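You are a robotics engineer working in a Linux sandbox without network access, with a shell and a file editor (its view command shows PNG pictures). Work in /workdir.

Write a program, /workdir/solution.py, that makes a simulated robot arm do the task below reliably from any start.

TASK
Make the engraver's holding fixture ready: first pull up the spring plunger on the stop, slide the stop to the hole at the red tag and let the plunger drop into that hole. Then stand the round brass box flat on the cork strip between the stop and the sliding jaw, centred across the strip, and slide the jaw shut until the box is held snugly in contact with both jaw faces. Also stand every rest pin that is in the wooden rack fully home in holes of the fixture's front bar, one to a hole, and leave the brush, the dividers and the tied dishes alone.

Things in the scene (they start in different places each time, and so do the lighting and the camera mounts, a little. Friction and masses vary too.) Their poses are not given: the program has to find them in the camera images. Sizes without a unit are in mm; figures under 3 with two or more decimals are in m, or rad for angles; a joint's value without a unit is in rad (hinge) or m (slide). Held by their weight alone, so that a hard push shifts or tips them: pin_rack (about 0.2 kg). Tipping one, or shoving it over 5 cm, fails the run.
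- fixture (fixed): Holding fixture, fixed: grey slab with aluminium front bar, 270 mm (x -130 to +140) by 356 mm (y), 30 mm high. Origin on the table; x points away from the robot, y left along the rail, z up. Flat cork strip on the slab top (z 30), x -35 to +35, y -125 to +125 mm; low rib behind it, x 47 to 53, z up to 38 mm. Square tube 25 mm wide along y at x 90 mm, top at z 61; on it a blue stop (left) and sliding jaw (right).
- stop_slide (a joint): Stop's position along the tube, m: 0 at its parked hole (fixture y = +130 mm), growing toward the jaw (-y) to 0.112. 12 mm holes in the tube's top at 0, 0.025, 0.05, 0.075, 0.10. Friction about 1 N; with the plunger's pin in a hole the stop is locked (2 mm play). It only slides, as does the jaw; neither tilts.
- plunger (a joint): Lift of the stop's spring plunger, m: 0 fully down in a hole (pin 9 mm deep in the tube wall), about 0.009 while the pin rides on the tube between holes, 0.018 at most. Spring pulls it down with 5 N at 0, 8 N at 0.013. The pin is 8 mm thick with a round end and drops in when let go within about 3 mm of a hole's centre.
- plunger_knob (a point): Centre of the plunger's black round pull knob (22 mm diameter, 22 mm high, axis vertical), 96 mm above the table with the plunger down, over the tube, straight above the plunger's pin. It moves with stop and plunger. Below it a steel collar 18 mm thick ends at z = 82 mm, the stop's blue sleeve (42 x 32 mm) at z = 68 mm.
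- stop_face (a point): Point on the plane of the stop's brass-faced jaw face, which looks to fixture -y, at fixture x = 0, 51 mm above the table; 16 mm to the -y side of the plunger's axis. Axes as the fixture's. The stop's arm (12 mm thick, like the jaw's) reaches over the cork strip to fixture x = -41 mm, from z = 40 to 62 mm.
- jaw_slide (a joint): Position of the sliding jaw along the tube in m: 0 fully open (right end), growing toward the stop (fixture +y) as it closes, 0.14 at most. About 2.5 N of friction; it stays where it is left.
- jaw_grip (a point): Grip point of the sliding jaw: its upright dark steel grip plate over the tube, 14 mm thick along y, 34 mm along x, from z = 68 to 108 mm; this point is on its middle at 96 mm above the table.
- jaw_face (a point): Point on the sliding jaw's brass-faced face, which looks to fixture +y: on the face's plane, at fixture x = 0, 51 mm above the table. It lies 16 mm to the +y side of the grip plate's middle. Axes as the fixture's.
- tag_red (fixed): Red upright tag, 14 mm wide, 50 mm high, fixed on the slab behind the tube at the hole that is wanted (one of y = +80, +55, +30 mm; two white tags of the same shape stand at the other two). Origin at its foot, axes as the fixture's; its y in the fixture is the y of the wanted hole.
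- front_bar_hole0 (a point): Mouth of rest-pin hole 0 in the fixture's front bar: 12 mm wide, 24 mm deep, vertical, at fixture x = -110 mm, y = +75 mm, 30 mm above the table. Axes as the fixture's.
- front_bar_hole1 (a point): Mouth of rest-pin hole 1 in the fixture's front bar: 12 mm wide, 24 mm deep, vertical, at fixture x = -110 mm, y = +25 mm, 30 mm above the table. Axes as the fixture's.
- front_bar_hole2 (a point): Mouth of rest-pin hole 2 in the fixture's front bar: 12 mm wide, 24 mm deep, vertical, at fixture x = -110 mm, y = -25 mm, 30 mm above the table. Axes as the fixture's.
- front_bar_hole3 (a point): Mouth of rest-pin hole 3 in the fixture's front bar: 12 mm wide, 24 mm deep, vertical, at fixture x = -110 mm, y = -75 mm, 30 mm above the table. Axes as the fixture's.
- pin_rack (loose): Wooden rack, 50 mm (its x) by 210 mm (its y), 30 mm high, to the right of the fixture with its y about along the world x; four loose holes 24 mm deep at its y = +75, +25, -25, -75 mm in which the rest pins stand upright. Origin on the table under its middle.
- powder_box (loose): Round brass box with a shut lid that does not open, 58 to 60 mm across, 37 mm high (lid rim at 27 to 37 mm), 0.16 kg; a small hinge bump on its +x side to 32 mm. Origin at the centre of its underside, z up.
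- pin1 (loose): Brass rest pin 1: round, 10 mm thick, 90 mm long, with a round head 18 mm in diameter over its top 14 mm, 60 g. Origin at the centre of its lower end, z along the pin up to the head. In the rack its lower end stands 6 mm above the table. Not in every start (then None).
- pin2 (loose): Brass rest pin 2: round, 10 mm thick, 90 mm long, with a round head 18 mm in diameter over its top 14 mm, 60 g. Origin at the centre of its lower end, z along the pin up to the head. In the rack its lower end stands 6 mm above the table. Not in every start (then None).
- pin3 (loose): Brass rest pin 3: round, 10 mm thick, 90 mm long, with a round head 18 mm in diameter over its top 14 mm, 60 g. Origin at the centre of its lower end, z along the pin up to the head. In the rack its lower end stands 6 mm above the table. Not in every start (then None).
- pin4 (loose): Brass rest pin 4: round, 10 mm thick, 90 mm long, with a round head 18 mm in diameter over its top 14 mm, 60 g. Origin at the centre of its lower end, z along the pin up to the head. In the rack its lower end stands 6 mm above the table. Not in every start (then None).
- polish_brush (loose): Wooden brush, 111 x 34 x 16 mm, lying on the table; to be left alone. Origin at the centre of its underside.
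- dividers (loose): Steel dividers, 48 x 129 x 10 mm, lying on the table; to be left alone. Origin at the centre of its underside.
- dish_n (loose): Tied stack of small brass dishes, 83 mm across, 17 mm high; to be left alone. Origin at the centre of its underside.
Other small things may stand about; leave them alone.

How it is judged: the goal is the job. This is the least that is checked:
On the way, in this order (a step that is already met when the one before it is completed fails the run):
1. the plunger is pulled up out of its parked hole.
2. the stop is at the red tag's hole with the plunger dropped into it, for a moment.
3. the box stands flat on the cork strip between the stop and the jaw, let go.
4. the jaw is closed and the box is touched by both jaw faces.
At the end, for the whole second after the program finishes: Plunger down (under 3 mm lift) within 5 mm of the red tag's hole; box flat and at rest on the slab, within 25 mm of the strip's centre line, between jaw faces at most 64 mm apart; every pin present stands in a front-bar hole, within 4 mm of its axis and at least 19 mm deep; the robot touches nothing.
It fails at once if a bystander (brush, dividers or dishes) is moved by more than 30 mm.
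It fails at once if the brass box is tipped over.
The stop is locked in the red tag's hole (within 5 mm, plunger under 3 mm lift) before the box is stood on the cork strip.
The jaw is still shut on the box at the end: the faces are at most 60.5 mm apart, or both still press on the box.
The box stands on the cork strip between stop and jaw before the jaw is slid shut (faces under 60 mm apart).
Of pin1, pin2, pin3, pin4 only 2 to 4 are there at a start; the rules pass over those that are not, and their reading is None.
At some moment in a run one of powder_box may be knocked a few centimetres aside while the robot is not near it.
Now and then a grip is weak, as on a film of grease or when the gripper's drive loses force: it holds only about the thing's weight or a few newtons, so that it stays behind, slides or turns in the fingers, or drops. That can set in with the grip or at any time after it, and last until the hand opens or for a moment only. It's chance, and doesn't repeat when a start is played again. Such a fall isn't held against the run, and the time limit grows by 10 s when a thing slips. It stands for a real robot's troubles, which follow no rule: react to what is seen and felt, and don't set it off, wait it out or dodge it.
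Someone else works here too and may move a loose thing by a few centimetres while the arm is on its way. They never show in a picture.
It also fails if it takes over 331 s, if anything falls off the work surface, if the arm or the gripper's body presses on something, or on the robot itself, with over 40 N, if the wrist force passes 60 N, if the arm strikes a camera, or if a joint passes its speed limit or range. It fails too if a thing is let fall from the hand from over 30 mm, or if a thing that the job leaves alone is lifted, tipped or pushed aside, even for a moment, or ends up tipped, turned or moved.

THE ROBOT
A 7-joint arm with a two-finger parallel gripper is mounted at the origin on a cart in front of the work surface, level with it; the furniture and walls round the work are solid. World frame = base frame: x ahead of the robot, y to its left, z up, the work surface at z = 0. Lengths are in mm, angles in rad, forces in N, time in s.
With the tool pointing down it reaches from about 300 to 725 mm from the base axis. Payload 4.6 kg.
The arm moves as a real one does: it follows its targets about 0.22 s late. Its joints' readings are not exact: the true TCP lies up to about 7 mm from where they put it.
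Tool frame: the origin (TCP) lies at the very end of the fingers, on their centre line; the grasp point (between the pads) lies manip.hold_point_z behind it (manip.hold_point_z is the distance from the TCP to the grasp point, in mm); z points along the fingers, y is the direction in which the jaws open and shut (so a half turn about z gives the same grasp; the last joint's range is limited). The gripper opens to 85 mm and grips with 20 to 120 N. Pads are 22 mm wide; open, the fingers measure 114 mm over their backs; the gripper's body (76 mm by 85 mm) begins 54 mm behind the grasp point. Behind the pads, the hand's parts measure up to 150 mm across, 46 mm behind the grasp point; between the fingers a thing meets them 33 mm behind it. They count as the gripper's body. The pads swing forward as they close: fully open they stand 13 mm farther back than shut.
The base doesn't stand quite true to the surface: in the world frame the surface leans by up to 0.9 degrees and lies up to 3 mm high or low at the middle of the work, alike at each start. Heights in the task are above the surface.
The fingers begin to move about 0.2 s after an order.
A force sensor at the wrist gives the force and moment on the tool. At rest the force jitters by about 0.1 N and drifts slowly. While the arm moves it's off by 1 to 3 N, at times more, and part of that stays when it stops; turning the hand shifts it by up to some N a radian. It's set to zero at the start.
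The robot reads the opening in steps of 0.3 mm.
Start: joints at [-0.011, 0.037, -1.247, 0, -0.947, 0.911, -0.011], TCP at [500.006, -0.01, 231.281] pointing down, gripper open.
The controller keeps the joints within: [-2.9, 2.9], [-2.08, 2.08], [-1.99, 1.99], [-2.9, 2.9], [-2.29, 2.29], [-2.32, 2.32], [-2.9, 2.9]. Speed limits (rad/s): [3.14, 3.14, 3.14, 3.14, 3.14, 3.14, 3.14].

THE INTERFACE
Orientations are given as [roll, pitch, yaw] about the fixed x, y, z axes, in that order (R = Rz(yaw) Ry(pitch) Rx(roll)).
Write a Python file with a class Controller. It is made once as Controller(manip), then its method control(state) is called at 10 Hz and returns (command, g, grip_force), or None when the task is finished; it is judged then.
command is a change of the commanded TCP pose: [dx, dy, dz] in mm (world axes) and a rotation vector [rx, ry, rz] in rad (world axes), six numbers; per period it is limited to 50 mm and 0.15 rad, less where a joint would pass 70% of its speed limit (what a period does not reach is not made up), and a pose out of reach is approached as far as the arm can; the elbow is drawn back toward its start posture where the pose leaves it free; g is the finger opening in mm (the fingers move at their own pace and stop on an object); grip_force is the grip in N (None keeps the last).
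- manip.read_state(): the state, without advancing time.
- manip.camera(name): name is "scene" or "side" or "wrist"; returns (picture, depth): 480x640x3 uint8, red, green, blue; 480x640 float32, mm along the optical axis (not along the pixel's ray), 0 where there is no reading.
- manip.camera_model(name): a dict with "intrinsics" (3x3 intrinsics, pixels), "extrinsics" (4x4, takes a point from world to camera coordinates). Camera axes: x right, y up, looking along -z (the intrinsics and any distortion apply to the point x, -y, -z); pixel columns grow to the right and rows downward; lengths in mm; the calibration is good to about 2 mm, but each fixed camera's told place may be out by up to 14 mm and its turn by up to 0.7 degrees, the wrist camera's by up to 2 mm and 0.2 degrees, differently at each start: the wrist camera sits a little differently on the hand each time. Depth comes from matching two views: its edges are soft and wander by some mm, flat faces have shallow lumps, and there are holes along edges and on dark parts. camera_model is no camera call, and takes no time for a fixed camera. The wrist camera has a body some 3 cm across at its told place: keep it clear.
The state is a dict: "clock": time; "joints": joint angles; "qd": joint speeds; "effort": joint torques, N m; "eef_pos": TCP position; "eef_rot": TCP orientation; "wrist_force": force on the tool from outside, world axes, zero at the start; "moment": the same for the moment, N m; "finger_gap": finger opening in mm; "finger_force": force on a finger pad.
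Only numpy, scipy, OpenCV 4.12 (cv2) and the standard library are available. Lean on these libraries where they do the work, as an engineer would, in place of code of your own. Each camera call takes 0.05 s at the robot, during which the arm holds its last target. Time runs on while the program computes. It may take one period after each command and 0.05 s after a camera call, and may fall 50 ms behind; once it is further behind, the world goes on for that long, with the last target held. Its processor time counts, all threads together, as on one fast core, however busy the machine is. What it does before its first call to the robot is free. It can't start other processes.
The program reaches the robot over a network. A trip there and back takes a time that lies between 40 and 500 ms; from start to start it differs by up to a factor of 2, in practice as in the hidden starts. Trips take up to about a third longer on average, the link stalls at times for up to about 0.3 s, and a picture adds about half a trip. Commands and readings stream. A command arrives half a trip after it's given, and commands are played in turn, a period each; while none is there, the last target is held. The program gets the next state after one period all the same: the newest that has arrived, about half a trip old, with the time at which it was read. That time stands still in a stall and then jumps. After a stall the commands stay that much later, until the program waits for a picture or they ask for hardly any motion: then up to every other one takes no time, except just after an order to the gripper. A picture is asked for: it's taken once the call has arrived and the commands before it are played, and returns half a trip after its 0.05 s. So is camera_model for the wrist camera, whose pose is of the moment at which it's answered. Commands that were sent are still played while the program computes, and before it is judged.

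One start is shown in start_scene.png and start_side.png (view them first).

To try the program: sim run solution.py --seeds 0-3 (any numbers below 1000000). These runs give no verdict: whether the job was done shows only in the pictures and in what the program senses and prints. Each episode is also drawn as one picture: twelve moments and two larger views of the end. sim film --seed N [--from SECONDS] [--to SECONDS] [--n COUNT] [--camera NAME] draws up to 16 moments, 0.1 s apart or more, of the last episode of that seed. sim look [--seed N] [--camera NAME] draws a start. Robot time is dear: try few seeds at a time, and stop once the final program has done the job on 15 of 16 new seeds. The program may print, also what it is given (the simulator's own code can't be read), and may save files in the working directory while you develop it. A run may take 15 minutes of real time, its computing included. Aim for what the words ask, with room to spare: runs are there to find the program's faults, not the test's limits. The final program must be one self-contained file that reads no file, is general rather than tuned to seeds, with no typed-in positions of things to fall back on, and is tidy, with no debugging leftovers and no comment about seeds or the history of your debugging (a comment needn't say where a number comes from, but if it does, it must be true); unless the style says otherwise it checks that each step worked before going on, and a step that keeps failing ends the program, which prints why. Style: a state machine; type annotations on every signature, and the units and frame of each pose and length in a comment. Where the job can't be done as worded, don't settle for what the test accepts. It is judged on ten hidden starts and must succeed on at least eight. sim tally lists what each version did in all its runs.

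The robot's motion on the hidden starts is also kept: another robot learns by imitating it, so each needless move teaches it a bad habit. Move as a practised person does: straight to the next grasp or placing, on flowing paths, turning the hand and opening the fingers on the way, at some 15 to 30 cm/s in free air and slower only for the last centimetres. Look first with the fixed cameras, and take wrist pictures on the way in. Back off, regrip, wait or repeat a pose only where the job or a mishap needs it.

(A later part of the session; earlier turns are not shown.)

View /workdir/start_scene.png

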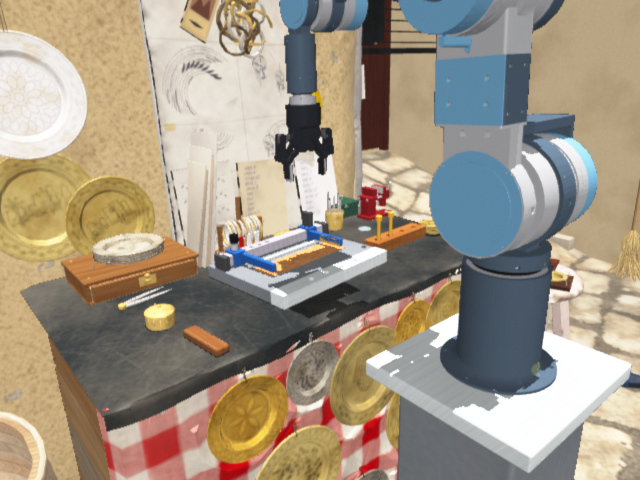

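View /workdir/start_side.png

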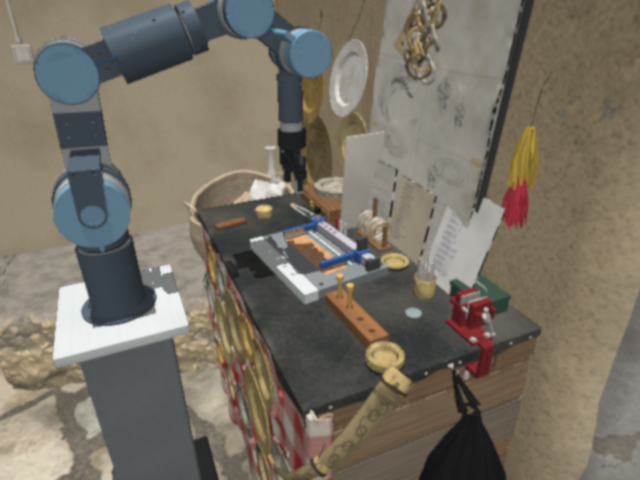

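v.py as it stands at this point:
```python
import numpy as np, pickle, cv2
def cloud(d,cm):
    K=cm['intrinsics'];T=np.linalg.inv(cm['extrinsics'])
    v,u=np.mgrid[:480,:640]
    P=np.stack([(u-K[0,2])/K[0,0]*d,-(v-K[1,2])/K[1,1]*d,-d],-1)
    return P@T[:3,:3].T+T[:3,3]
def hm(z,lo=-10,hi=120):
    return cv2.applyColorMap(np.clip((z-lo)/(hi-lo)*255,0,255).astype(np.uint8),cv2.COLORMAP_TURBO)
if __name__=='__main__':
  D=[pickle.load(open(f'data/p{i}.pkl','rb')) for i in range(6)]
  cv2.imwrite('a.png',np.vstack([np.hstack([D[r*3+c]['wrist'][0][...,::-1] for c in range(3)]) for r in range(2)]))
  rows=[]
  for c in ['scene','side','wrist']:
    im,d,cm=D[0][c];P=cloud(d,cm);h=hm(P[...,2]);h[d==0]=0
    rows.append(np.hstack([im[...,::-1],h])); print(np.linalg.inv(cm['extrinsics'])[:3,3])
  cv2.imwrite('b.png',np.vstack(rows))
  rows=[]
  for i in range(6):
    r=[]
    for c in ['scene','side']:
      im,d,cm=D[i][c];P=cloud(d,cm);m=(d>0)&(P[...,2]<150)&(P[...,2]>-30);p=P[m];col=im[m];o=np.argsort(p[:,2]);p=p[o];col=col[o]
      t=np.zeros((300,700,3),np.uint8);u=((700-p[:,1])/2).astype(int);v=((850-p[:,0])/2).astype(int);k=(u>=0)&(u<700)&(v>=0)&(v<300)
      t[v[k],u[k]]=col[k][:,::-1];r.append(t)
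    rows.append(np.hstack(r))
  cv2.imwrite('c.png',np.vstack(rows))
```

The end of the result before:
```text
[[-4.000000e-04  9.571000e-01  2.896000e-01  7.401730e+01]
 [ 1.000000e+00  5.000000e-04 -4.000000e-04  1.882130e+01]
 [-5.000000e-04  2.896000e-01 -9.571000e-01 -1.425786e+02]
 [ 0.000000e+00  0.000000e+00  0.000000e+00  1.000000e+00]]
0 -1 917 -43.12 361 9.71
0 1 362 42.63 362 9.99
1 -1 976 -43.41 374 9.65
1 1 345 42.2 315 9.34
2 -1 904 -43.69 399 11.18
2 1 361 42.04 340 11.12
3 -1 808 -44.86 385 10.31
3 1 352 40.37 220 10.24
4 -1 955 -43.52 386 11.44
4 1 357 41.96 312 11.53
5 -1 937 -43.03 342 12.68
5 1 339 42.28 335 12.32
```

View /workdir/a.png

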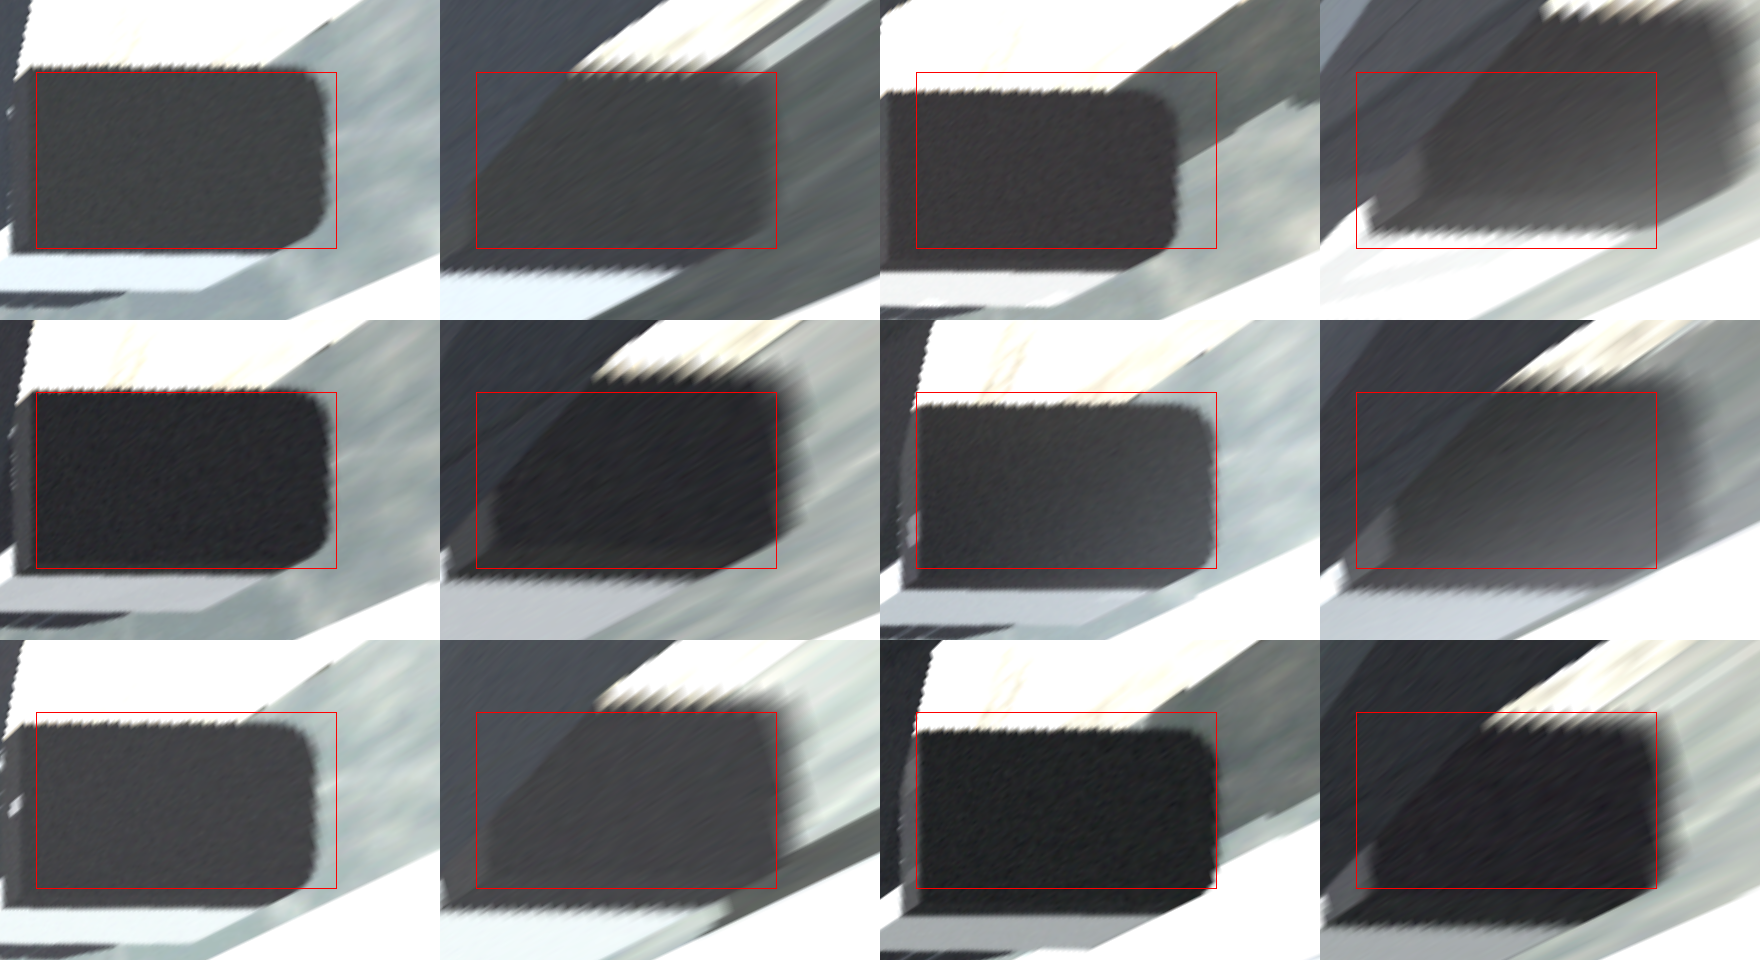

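```bash
cd /workdir; cat > ex.py <<'E'
import numpy as np, pickle, glob, cv2
from scipy.spatial.transform import Rotation as Rot
def cloud(d,cm):
    K=cm['intrinsics'];T=np.linalg.inv(cm['extrinsics'])
    v,u=np.mgrid[:480,:640]
    P=np.stack([(u-K[0,2])/K[0,0]*d,-(v-K[1,2])/K[1,1]*d,-d],-1)
    return P@T[:3,:3].T+T[:3,3]
def down(y): return Rot.from_euler('xyz',[np.pi,0,y])
class Controller:
    def __init__(s, manip):
        s.m=manip; s.log=[]; s.pics=[]; s.gen=None; s.g=85; s.f=30
    def control(s, st):
        s.st=st
        if s.gen is None:
            s.p=st['eef_pos'].copy(); s.R=Rot.from_euler('xyz',st['eef_rot']); s.gen=s.run()
        s.log.append((st,s.p.copy(),s.g))
        c=next(s.gen,None)
        if c is None:
            pickle.dump((s.log,s.pics),open('data/e%d.pkl'%len(glob.glob('data/e*')),'wb')); return None
        return c,s.g,s.f
    def go(s,p,R=None,v=150):
        p=np.array(p,float);R=s.R if R is None else R;p0=s.p.copy();R0=s.R;rv=(R*R0.inv()).as_rotvec()
        n=int(max(np.linalg.norm(p-p0)/v*15,np.linalg.norm(rv)/.08,3))
        for k in range(1,n+1):
            t=k/n;t=t*t*(3-2*t);q=p0+(p-p0)*t;Q=Rot.from_rotvec(rv*t)*R0
            c=np.r_[q-s.p,(Q*s.R.inv()).as_rotvec()];s.p=q;s.R=Q;yield c
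    def wait(s,n):
        for _ in range(n): yield np.zeros(6)
    def pic(s,tag,c='wrist',model=True):
        a=s.m.read_state();im,d=s.m.camera(c);b=s.m.read_state();cm=s.m.camera_model(c) if model else None
        s.pics.append((tag,im,d,cm,a,b));return im,d,cm
    def run(s):
        s.pic('start')
        F=np.array([557.6,9.3]);a=np.radians(2.9);R=np.array([[np.cos(a),-np.sin(a)],[np.sin(a),np.cos(a)]])
        f=lambda x,y,z: np.r_[F+R@[x,y],z+4.3+0.016*x-0.005*y]
        s.g=45
        yield from s.go(f(90,130,150),down(a)); s.pic('knob_moving',model=False)
        yield from s.wait(6); im,d,cm=s.pic('knob')
        P=cloud(d,cm);k=f(90,130,107);m=(d>0)&(np.linalg.norm(P[...,:2]-k[:2],axis=2)<20)&(abs(P[...,2]-k[2])<8)
        zt=np.percentile(P[m][:,2],70);m&=P[...,2]>zt-2;c=(np.percentile(P[m],2,axis=0)+np.percentile(P[m],98,axis=0))/2;print(k,c,zt)
        g=np.r_[c[:2],zt-24]
        yield from s.go(g,v=80);yield from s.wait(3);s.g=10;yield from s.wait(12)
        for dx in ([1,0,0],[-1,0,0],[0,2,0],[0,-2,0],[0,0,0]):
            yield from s.go(g+dx);yield from s.wait(6)
        yield from s.go(g+[0,0,13],v=30);yield from s.wait(6)
        sh=f(90,55,0)-f(90,130,0)
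        yield from s.go(g+[0,0,13]+sh,v=60);yield from s.wait(6)
        yield from s.go(g+sh,v=30);yield from s.wait(6)
        s.g=45;yield from s.wait(8)
        yield from s.go(g+sh+[0,0,65]);yield from s.wait(5);s.pic('knob2')
        s.g=85
        yield from s.go([530,335,150],down(0));s.pic('box_moving',model=False);yield from s.wait(6);s.pic('box')
        yield from s.go([530,335,85],down(np.pi/2));yield from s.wait(6);s.pic('box2')
        yield from s.go([530,335,170],down(0));s.g=40
        yield from s.go([500,-300,150],v=250);yield from s.wait(6);im,d,cm=s.pic('pins')
        P=cloud(d,cm);m=(d>0)&(abs(P[...,0]-500)<60)&(abs(P[...,1]+330)<120)&(abs(P[...,2]-101)<8)
        n,l,st,_=cv2.connectedComponentsWithStats(m.astype(np.uint8));hs=[]
        for k in range(1,n):
            if st[k,4]>200:
                p=P[l==k];zt=np.percentile(p[:,2],70);p=p[p[:,2]>zt-1.5];hs.append(np.r_[p[:,:2].mean(0),zt])
        print(hs);h=max(hs,key=lambda h:h[1])
        yield from s.go(h+[0,0,25]);yield from s.wait(6);s.pic('pin')
        yield from s.go(h+[0,0,-20],v=80);yield from s.wait(3);s.g=5;yield from s.wait(12)
        yield from s.go(h+[0,0,30]);yield from s.wait(4);s.pic('held')
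        t=f(-110,-75,30+70+20)
        yield from s.go(t);yield from s.wait(6);s.pic('over')
        yield from s.go(t-[0,0,14]);yield from s.wait(6);s.pic('over2')
        yield from s.go(np.r_[h[:2],h[2]+30]);yield from s.wait(3)
E
sim run ex.py --seeds 0; cat > s.py <<'E'
from v import *
import sys
log,pics=pickle.load(open(sys.argv[1],'rb'))
np.set_printoptions(precision=2,suppress=True,linewidth=160)
for st,p,g in log[:175]: print('%.2f'%st['clock'],p,st['eef_pos']-p,st['wrist_force'],g,round(st['finger_gap'],1),round(st['finger_force'],1))
ims=[]
for t,im,d,cm,a,b in pics:
    print(t,a['clock'],b['clock'],a['eef_pos'],b['eef_pos'])
    if cm is not None and t!='start':
        h=hm(cloud(d,cm)[...,2]);h[d==0]=0;ims.append(np.hstack([im[...,::-1],h]))
cv2.imwrite('a.png',np.vstack(ims[:4]));cv2.imwrite('b.png',np.vstack(ims[4:]))
E
python3 s.py data/e0.pkl
```

View /workdir/a.png

View /workdir/b.png

```text
seed 0: ran (44.33 s)
  peaks (forces smoothed over 0.04 s; joint_speed as a share of its limit): {'wrist_N': 15.53, 'joint_speed': 0.39}
  printed:
    [640.90765994 143.68688104 112.09      ] [645.00115891 140.94827633 111.24319434] 111.58441815395602
    [array([ 513.84943658, -306.85760489,  101.99889222]), array([ 510.30427313, -406.13078268,  102.92908478])]
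seed 0 drawn, picture: /workdir/pics/film_7_0.png
1 run
0.00 [499.81   0.02 231.02] [0. 0. 0.] [0. 0. 0.] 85 85.4 0.0
0.27 [500.74   0.96 230.52] [-0.94 -0.94  0.5 ] [-0.03 -0.1  -0.04] 45 85.4 0.0
0.42 [503.41   3.68 229.09] [-3.6  -3.66  1.93] [-0.18  0.02 -0.06] 45 85.4 0.0
0.52 [507.63   7.97 226.82] [-7.72 -7.65  3.8 ] [ 0.   -0.17 -0.4 ] 45 84.1 0.0
0.61 [513.22  13.67 223.81] [-11.69 -11.99   6.16] [-0.4   0.    0.27] 45 72.1 0.0
0.72 [520.    20.57 220.16] [-15.16 -15.74   8.34] [-0.63 -0.37  0.12] 45 56.6 0.0
0.82 [527.79  28.5  215.97] [-18.8  -19.48  10.39] [-0.9  -0.37  0.22] 45 45.1 0.0
0.93 [536.39  37.26 211.34] [-21.86 -22.59  12.12] [-0.36 -0.34 -0.49] 45 45.1 0.0
1.02 [545.64  46.68 206.36] [-25.17 -26.03  14.01] [ 0.2  -0.14 -0.11] 45 45.1 0.0
1.11 [555.35  56.56 201.14] [-28.03 -29.02  15.6 ] [-0.08  0.14 -0.03] 45 45.1 0.0
1.23 [565.33  66.72 195.77] [-28.25 -29.29  15.76] [ 0.05 -0.04  0.13] 45 45.1 0.0
1.32 [575.4   76.98 190.35] [-29.23 -30.33  16.33] [-0.81  0.04 -0.25] 45 45.1 0.0
1.43 [585.38  87.14 184.98] [-29.65 -30.79  16.58] [-0.14 -0.13 -0.89] 45 45.1 0.0
1.52 [595.08  97.02 179.75] [-30.35 -31.5   16.97] [ 0.07  0.61 -0.19] 45 45.1 0.0
1.62 [604.33 106.44 174.78] [-28.87 -29.96  16.14] [-0.12  0.5   0.85] 45 45.1 0.0
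1.73 [612.94 115.2  170.14] [-27.63 -28.68  15.47] [ 0.1   0.61 -0.3 ] 45 45.1 0.0
1.82 [620.72 123.13 165.95] [-26.64 -27.61  14.89] [-0.33  0.19 -0.53] 45 45.1 0.0
1.92 [627.5  130.03 162.31] [-24.28 -25.13  13.56] [ 0.39 -0.04  0.26] 45 45.1 0.0
2.01 [633.09 135.73 159.3 ] [-22.02 -22.75  12.28] [ 0.19 -0.18  0.02] 45 45.1 0.0
2.12 [637.31 140.03 157.03] [-17.24 -17.77   9.61] [-0.7   0.24  0.05] 45 45.1 0.0
2.21 [639.98 142.74 155.59] [-14.32 -14.72   7.99] [-1.17  0.12  0.06] 45 45.1 0.0
2.32 [640.91 143.69 155.09] [-9.17 -9.47  5.25] [-0.31  0.75  0.48] 45 45.1 0.0
2.61 [640.91 143.69 155.09] [-0.95 -1.07  0.86] [-0.08  0.03 -0.22] 45 45.1 0.0
2.70 [640.91 143.69 155.09] [-0.34 -0.49  0.6 ] [-0.2  0.3 -0.2] 45 45.1 0.0
2.80 [640.91 143.69 155.09] [-0.03 -0.24  0.47] [-0.07  0.03 -0.19] 45 45.1 0.0
2.90 [640.91 143.69 155.09] [ 0.1  -0.16  0.39] [-0.09 -0.11 -0.04] 45 45.1 0.0
3.01 [640.91 143.69 155.09] [ 0.15 -0.1   0.34] [-0.25 -0.02  0.15] 45 45.1 0.0
3.11 [640.91 143.69 155.09] [ 0.17 -0.07  0.3 ] [-0.14  0.3   0.02] 45 45.1 0.0
3.48 [640.99 143.63 153.76] [0.12 0.04 1.61] [-0.12 -0.02  0.02] 45 45.1 0.0
3.58 [641.21 143.48 150.09] [-0.1   0.18  5.27] [-0.32  0.01 -0.11] 45 45.1 0.0
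3.67 [641.55 143.26 144.54] [-0.41  0.42 10.73] [-0.17 -0.01  0.06] 45 45.1 0.0
3.77 [641.97 142.98 137.59] [-0.52  0.73 15.97] [-0.2  -0.04  0.32] 45 45.1 0.0
3.88 [642.45 142.66 129.7 ] [-0.9   1.07 19.63] [0.05 0.16 0.26] 45 45.1 0.0
3.98 [642.95 142.32 121.34] [-1.17  1.39 22.4 ] [-0.55  0.2   0.52] 45 45.1 0.0
4.08 [643.46 141.98 112.98] [-1.32  1.44 24.77] [-0.02 -0.11  0.57] 45 45.1 0.0
4.17 [643.94 141.66 105.09] [-1.34  1.28 25.18] [-0.28 -0.33  0.26] 45 45.1 0.0
4.28 [644.36 141.38  98.13] [-1.26  1.1  24.14] [ 0.02 -0.04  0.55] 45 45.1 0.0
4.38 [644.7  141.15  92.58] [-1.09  0.91 21.66] [-0.64  0.58  0.02] 45 45.1 0.0
4.46 [644.92 141.    88.91] [-0.93  0.74 18.94] [ 0.15  0.37 -0.26] 45 45.1 0.0
4.58 [645.   140.95  87.58] [-0.52  0.41 11.84] [ 0.    0.08 -0.22] 45 45.1 0.0
4.67 [645.   140.95  87.58] [-0.26  0.22  7.37] [-0.22 -0.5  -0.5 ] 45 45.1 0.0
4.77 [645.   140.95  87.58] [-0.05  0.06  3.66] [-0.58 -0.35 -0.14] 45 45.1 0.0
4.88 [645.   140.95  87.58] [ 0.11 -0.02  1.54] [-0.25  0.    0.08] 45 45.1 0.0
4.98 [645.   140.95  87.58] [ 0.24 -0.02  0.88] [-0.12  0.26 -0.17] 10 45.1 0.0
5.08 [645.   140.95  87.58] [ 0.35 -0.01  0.62] [-0.18 -0.03 -0.13] 10 45.1 0.0
5.17 [645.   140.95  87.58] [0.47 0.01 0.49] [-0.41 -0.07  0.05] 10 45.1 0.0
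5.28 [645.   140.95  87.58] [0.56 0.01 0.4 ] [-0.34  0.01 -0.04] 10 31.8 0.0
5.38 [645.   140.95  87.58] [0.6  0.02 0.38] [-0.77  0.91 11.25] 10 20.8 33.9
5.47 [645.   140.95  87.58] [0.61 0.02 0.39] [-0.83  0.9  11.64] 10 20.8 33.9
5.58 [645.   140.95  87.58] [0.6  0.01 0.38] [-0.64  0.81 11.78] 10 20.8 33.9
5.68 [645.   140.95  87.58] [0.6  0.02 0.39] [-0.38  0.86 11.21] 10 20.8 33.9
5.78 [645.   140.95  87.58] [0.59 0.02 0.4 ] [-0.37  0.8  10.35] 10 20.8 33.8
5.88 [645.   140.95  87.58] [0.59 0.02 0.39] [-0.22  0.87  9.68] 10 20.8 33.8
5.98 [645.   140.95  87.58] [0.58 0.01 0.41] [-0.29  0.92  8.98] 10 20.8 33.8
6.08 [645.   140.95  87.58] [0.58 0.02 0.42] [0.1  1.04 8.24] 10 20.8 33.8
6.17 [645.26 140.95  87.58] [0.32 0.02 0.42] [0.15 0.98 7.79] 10 20.8 33.7
6.28 [645.74 140.95  87.58] [-0.16  0.02  0.43] [-0.24  1.01  7.84] 10 20.8 33.7
6.38 [646.   140.95  87.58] [-0.37  0.03  0.41] [-1.19  0.76  8.75] 10 20.8 33.7
6.47 [646.   140.95  87.58] [-0.23  0.06  0.39] [-4.98 -0.12 11.72] 10 20.8 33.9
6.58 [646.   140.95  87.58] [-0.19  0.05  0.37] [-6.45  0.11 12.68] 10 20.8 34.0
6.68 [646.   140.95  87.58] [-0.15  0.04  0.36] [-7.17  0.05 13.31] 10 20.8 34.1
6.78 [646.   140.95  87.58] [-0.13  0.04  0.36] [-7.85 -0.04 13.69] 10 20.8 34.1
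6.88 [646.   140.95  87.58] [-0.13  0.05  0.36] [-7.97 -0.04 13.61] 10 20.8 34.1
6.98 [646.   140.95  87.58] [-0.13  0.04  0.36] [-7.85  0.22 13.64] 10 20.8 34.1
7.08 [645.48 140.95  87.58] [0.37 0.04 0.36] [-7.54  0.23 13.35] 10 20.8 34.1
7.17 [644.52 140.95  87.58] [1.32 0.04 0.36] [-7.26  0.51 13.27] 10 20.8 34.1
7.28 [644.   140.95  87.58] [1.78 0.03 0.35] [-5.5   0.72 13.57] 10 20.8 34.2
7.38 [644.   140.95  87.58] [ 1.68 -0.    0.41] [-2.71  0.89  9.12] 10 20.8 33.7
7.47 [644.   140.95  87.58] [ 1.6  -0.01  0.43] [-0.43  0.98  7.35] 10 20.8 33.6
7.58 [644.   140.95  87.58] [ 1.53 -0.03  0.45] [1.81 1.17 6.03] 10 20.8 33.4
7.68 [644.   140.95  87.58] [ 1.5  -0.04  0.44] [2.26 1.14 5.64] 10 20.8 33.3
7.78 [644.   140.95  87.58] [ 1.5  -0.05  0.45] [2.64 1.26 5.43] 10 20.8 33.3
7.88 [644.   140.95  87.58] [ 1.49 -0.04  0.45] [2.81 1.38 5.09] 10 20.8 33.3
7.98 [644.26 141.47  87.58] [ 1.23 -0.56  0.45] [2.97 1.18 5.29] 10 20.8 33.3
8.07 [644.74 142.43  87.58] [ 0.75 -1.53  0.46] [3.1  1.41 5.81] 10 20.8 33.4
8.17 [645.   142.95  87.58] [ 0.5  -2.04  0.46] [2.86 1.24 5.82] 10 20.8 33.4
8.28 [645.   142.95  87.58] [ 0.62 -1.91  0.42] [-0.42 -0.81  9.08] 10 20.8 33.7
8.38 [645.   142.95  87.58] [ 0.61 -1.56  0.4 ] [-0.59 -0.97  9.47] 10 20.8 33.8
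8.47 [645.   142.95  87.58] [ 0.61 -1.24  0.39] [-1.18 -0.94 10.44] 10 20.8 33.8
8.57 [645.   142.95  87.58] [ 0.62 -1.08  0.4 ] [-1.43 -1.02 10.31] 10 20.8 33.8
8.67 [645.   142.95  87.58] [ 0.63 -1.    0.4 ] [-1.68 -1.12 10.47] 10 20.8 33.8
8.78 [645.   142.95  87.58] [ 0.63 -0.97  0.39] [-1.51 -0.99 10.46] 10 20.8 33.9
8.88 [645.   141.91  87.58] [0.64 0.08 0.39] [-2.07 -0.97 10.48] 10 20.8 33.9
8.97 [645.   139.99  87.58] [0.64 2.01 0.38] [-2.02 -1.16 10.55] 10 20.8 33.9
9.06 [645.   138.95  87.58] [0.64 3.05 0.39] [-2.13 -0.79 10.57] 10 20.8 33.9
9.18 [645.   138.95  87.58] [0.72 2.61 0.41] [-3.86  1.13  9.33] 10 20.8 33.7
9.28 [645.   138.95  87.58] [0.68 1.54 0.42] [-2.02  1.26  8.77] 10 20.8 33.7
9.38 [645.   138.95  87.58] [0.69 0.73 0.42] [-1.74  1.28  8.5 ] 10 20.8 33.7
9.45 [645.   138.95  87.58] [0.7  0.47 0.42] [-1.86  1.16  8.45] 10 20.8 33.7
9.57 [645.   138.95  87.58] [0.7  0.31 0.43] [-1.9   1.92  8.35] 10 20.8 33.7
9.68 [645.   138.95  87.58] [0.71 0.29 0.42] [-1.85  2.09  8.35] 10 20.8 33.6
9.78 [645.   139.47  87.58] [ 0.7  -0.22  0.42] [-1.95  2.09  8.37] 10 20.8 33.6
9.88 [645.   140.43  87.58] [ 0.7  -1.19  0.42] [-1.84  2.02  8.46] 10 20.8 33.6
9.97 [645.   140.95  87.58] [ 0.7  -1.71  0.42] [-2.06  2.06  8.38] 10 20.8 33.6
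10.08 [645.   140.95  87.58] [ 0.7  -1.68  0.43] [-1.57  1.21  8.51] 10 20.8 33.6
10.18 [645.   140.95  87.58] [ 0.65 -1.49  0.42] [-0.77 -0.85  8.46] 10 20.8 33.6
10.28 [645.   140.95  87.58] [ 0.62 -1.23  0.41] [ 0.15 -0.69  8.98] 10 20.8 33.7
10.38 [645.   140.95  87.58] [ 0.62 -1.1   0.42] [-0.01 -0.89  9.27] 10 20.8 33.7
10.47 [645.   140.95  87.58] [ 0.63 -1.04  0.42] [-0.07 -0.71  9.41] 10 20.8 33.7
10.58 [645.   140.95  87.58] [ 0.63 -1.    0.41] [-0.32 -0.91  9.13] 10 20.8 33.7
10.68 [645.   140.95  88.55] [ 0.63 -0.99 -0.55] [-0.31 -0.73  9.24] 10 20.8 33.7
10.76 [645.   140.95  90.95] [ 0.63 -0.99 -2.96] [-0.6  -1.06  8.88] 10 20.8 33.7
10.88 [645.   140.95  94.08] [ 0.68 -0.97 -6.02] [-1.61 -0.93  3.31] 10 20.8 33.2
10.97 [645.   140.95  97.21] [ 0.5  -0.91 -8.77] [ 2.85 -1.22 -6.02] 10 20.8 32.3
11.07 [645.   140.95  99.62] [ 0.41 -0.68 -9.36] [ 3.91 -0.76 -6.76] 10 20.8 32.2
11.18 [645.   140.95 100.58] [ 0.36 -0.42 -7.17] [ 4.21 -0.65 -7.3 ] 10 20.8 32.1
11.27 [645.   140.95 100.58] [ 0.34 -0.27 -4.58] [ 4.27 -0.8  -7.16] 10 20.8 32.1
11.37 [645.   140.95 100.58] [ 0.32 -0.16 -2.21] [ 4.25 -0.9  -7.74] 10 20.8 32.0
11.48 [645.   140.95 100.58] [ 0.29 -0.1  -0.75] [ 4.74 -0.7  -8.41] 10 20.8 32.0
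11.57 [645.   140.95 100.58] [ 0.29 -0.08 -0.28] [ 4.82 -0.83 -8.19] 10 20.8 32.0
11.68 [645.   140.95 100.58] [ 0.28 -0.08 -0.08] [ 5.09 -0.68 -8.07] 10 20.8 32.0
11.78 [645.   140.95 100.58] [ 0.27 -0.08 -0.01] [ 5.28 -0.69 -8.22] 10 20.8 32.0
11.87 [645.03 140.28 100.59] [0.23 0.59 0.02] [ 5.05 -0.87 -8.16] 10 20.8 32.0
11.97 [645.13 138.38 100.6 ] [0.13 2.48 0.02] [ 5.41 -0.95 -8.44] 10 20.8 32.0
12.07 [645.28 135.4  100.61] [-0.    5.48  0.11] [ 5.18 -1.02 -8.38] 10 20.8 32.0
12.18 [645.48 131.5  100.63] [-0.13  9.05  0.42] [ 3.47  1.35 -8.58] 10 20.8 31.9
12.28 [645.72 126.82 100.66] [-0.35 11.64  0.7 ] [ 4.05  1.67 -8.58] 10 20.8 31.9
12.38 [645.98 121.53 100.68] [-0.54 13.71  0.64] [ 3.64  1.98 -7.98] 10 20.8 32.0
12.48 [646.28 115.77 100.71] [-0.7  15.42  0.43] [ 3.31  1.94 -7.67] 10 20.8 32.0
12.57 [646.58 109.71 100.74] [-0.88 17.18  0.27] [ 2.77  1.98 -7.78] 10 20.8 32.0
12.68 [646.9  103.5  100.77] [-1.01 17.72  0.15] [ 1.46  1.28 -8.03] 10 20.8 32.0
12.78 [647.21  97.28 100.8 ] [-1.15 18.74  0.07] [ 0.38  1.64 -8.16] 10 20.8 32.0
12.88 [647.52  91.22 100.83] [-1.26 18.86  0.  ] [-1.17  1.65 -7.77] 10 20.8 32.0
12.97 [647.81  85.46 100.86] [-1.34 18.52 -0.05] [-2.09  1.16 -7.56] 10 20.8 32.0
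13.08 [648.08  80.17 100.89] [-1.38 17.19 -0.1 ] [-3.71  1.39 -7.55] 10 20.8 32.0
13.18 [648.32  75.5  100.91] [-1.43 16.41 -0.13] [-5.92  1.31 -7.62] 10 20.8 32.0
13.26 [648.51  71.59 100.93] [-1.48 15.54 -0.17] [-6.39  1.39 -7.85] 10 20.8 32.0
13.38 [648.67  68.61 100.95] [-1.46 12.33 -0.21] [-6.86  1.45 -8.03] 10 20.8 32.0
13.48 [648.76  66.71 100.96] [-1.42  9.22 -0.23] [-7.92  1.45 -7.82] 10 20.8 32.0
13.57 [648.8   66.04 100.96] [-1.36  6.34 -0.25] [-7.69  0.88 -8.11] 10 20.8 32.0
13.68 [648.8   66.04 100.96] [-1.27  3.11 -0.26] [-7.71  1.09 -7.74] 10 20.8 32.0
13.78 [648.8   66.04 100.96] [-1.22  1.35 -0.26] [-8.2   0.83 -7.61] 10 20.8 32.0
13.88 [648.8   66.04 100.96] [-1.2   0.29 -0.28] [-8.24  0.85 -8.04] 10 20.8 32.0
13.97 [648.8   66.04 100.96] [-1.19 -0.09 -0.28] [-8.6   1.02 -7.46] 10 20.8 32.0
14.08 [648.8   66.04 100.96] [-1.18 -0.26 -0.27] [-8.35  1.06 -7.58] 10 20.8 32.0
14.18 [648.8   66.04 100.96] [-1.18 -0.32 -0.27] [-8.23  1.06 -7.71] 10 20.8 32.0
14.28 [648.8   66.04 100.  ] [-1.17 -0.34  0.7 ] [-8.28  1.04 -7.68] 10 20.8 32.0
14.38 [648.8   66.04  97.59] [-1.18 -0.35  3.09] [-8.24  1.07 -7.55] 10 20.8 32.0
14.47 [648.8   66.04  94.46] [-1.18 -0.35  5.97] [-8.1   0.97 -7.48] 10 20.8 32.0
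14.58 [648.8   66.04  91.33] [-1.2  -0.36  8.06] [-7.24  1.2  -7.69] 10 20.8 32.0
14.67 [648.8   66.04  88.92] [-1.23 -0.36  9.06] [-6.49  0.81 -6.9 ] 10 20.8 32.0
14.78 [648.8   66.04  87.96] [-1.19 -0.37  7.05] [-6.68  0.9  -6.19] 10 20.8 32.1
14.86 [648.8   66.04  87.96] [-1.18 -0.38  5.06] [-6.85  0.55 -6.4 ] 10 20.8 32.1
14.97 [648.8   66.04  87.96] [-1.15 -0.38  2.65] [-6.6   0.86 -5.78] 10 20.8 32.2
15.07 [648.8   66.04  87.96] [-1.14 -0.39  1.55] [-6.62  0.72 -5.33] 10 20.8 32.2
15.18 [648.8   66.04  87.96] [-1.14 -0.39  1.08] [-6.71  0.73 -5.13] 10 20.8 32.2
15.28 [648.8   66.04  87.96] [-1.13 -0.39  0.89] [-6.66  0.5  -5.27] 10 20.8 32.2
15.38 [648.8   66.04  87.96] [-1.13 -0.39  0.8 ] [-7.04  0.49 -5.36] 10 20.8 32.2
15.48 [648.8   66.04  87.96] [-1.12 -0.39  0.78] [-7.25  0.65 -5.16] 45 20.8 32.2
15.57 [648.8   66.04  87.96] [-1.12 -0.39  0.76] [-7.22  0.45 -4.91] 45 20.8 32.2
15.68 [648.8   66.04  87.96] [-1.11 -0.39  0.75] [-7.08  0.41 -5.06] 45 20.8 32.2
15.78 [648.8   66.04  87.96] [ 0.36 -0.32  0.97] [0.25 0.21 0.41] 45 35.5 0.0
15.88 [648.8   66.04  87.96] [ 0.39 -0.32  0.86] [-0.1   0.08 -0.02] 45 44.9 0.0
15.98 [648.8   66.04  87.96] [ 0.3  -0.32  0.57] [-0.19  0.32  0.03] 45 45.1 0.0
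16.08 [648.8   66.04  87.96] [ 0.23 -0.33  0.34] [-0.22 -0.09 -0.  ] 45 45.1 0.0
16.16 [648.8   66.04  87.96] [ 0.2  -0.34  0.23] [-0.29  0.34 -0.02] 45 45.1 0.0
16.27 [648.8   66.04  92.77] [ 0.24 -0.32 -4.59] [-0.28 -0.11  0.21] 45 45.1 0.0
16.38 [648.8   66.04 104.81] [  0.39  -0.31 -16.48] [-0.59  0.04  0.02] 45 45.1 0.0
16.40 [648.8   66.04 120.46] [  0.5   -0.29 -32.  ] [-0.76 -0.09 -0.06] 45 45.1 0.0
16.57 [648.8   66.04 136.11] [  0.71  -0.2  -41.44] [-0.34  0.29  0.01] 45 45.1 0.0
16.68 [648.8   66.04 148.14] [  0.59  -0.2  -44.48] [-0.93  0.34 -0.52] 45 45.1 0.0
16.78 [648.8   66.04 152.96] [  0.52  -0.22 -37.75] [-0.52  0.24 -0.09] 45 45.1 0.0
16.88 [648.8   66.04 152.96] [  0.7   -0.13 -24.22] [ 0.57 -0.13  0.23] 45 45.1 0.0
16.98 [648.8   66.04 152.96] [  0.8   -0.04 -13.3 ] [-0.57  0.11  0.42] 45 45.1 0.0
17.07 [648.8   66.04 152.96] [ 0.72 -0.01 -6.09] [-0.17 -0.48  0.46] 45 45.1 0.0
17.18 [648.8   66.04 152.96] [ 0.42 -0.01 -2.26] [-0.25  0.25  0.26] 45 45.1 0.0
17.27 [648.8   66.04 152.96] [ 0.19 -0.02 -0.95] [-0.14  0.18 -0.09] 45 45.1 0.0
17.68 [648.38  66.98 152.95] [ 0.18 -0.99  0.06] [-0.56  0.14 -0.17] 85 45.1 0.0
17.77 [647.18  69.71 152.92] [ 1.56 -3.68  0.19] [-0.11  0.1  -0.15] 85 45.1 0.0
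17.89 [645.24  74.08 152.87] [ 3.58 -7.53  0.69] [-0.25  0.41 -0.16] 85 46.5 0.0
18.00 [642.64  79.98 152.81] [  5.6  -11.7    1.16] [-0.39  0.24  0.07] 85 61.7 0.0
18.09 [639.42  87.27 152.73] [  8.   -16.32   1.09] [-0.44 -0.23  0.29] 85 74.5 0.0
18.19 [635.64  95.82 152.63] [  9.7  -20.88   0.84] [-0.59 -0.81 -0.14] 85 84.9 0.0
18.29 [631.37 105.49 152.53] [ 11.43 -24.99   0.74] [ 0.27 -0.27  0.17] 85 84.9 0.0
18.38 [626.66 116.15 152.41] [ 13.57 -29.88   0.72] [0.17 0.24 0.75] 85 84.9 0.0
start 0.0 0.125 [499.81   0.02 231.02] [499.8    0.02 231.01]
knob_moving 2.3167 2.5 [631.74 134.22 160.34] [638.3  140.92 156.8 ]
knob 3.1083 3.2833 [641.08 143.62 155.39] [641.1  143.65 155.37]
knob2 17.275 17.5 [648.98  66.02 152.01] [648.64  66.   152.86]
box_moving 20.4917 20.7083 [535.38 323.34 150.34] [531.48 332.09 150.27]
box 21.3167 21.5 [530.22 334.91 150.26] [530.21 334.94 150.27]
box2 24.0583 24.4167 [530.22 335.14  85.62] [530.4  335.14  85.36]
pins 30.8083 31.0083 [ 500.24 -299.28  150.3 ] [ 500.23 -299.83  150.29]
pin 31.8167 32.2417 [ 513.23 -306.69  128.15] [ 514.03 -306.89  127.34]
held 35.4167 35.6 [ 514.18 -306.96  130.28] [ 513.99 -306.85  131.68]
over 38.6667 38.9667 [451.75 -71.24 123.14] [451.6  -71.18 123.09]
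over2 39.9583 40.15 [451.73 -71.21 109.36] [451.76 -71.22 109.2 ]
```

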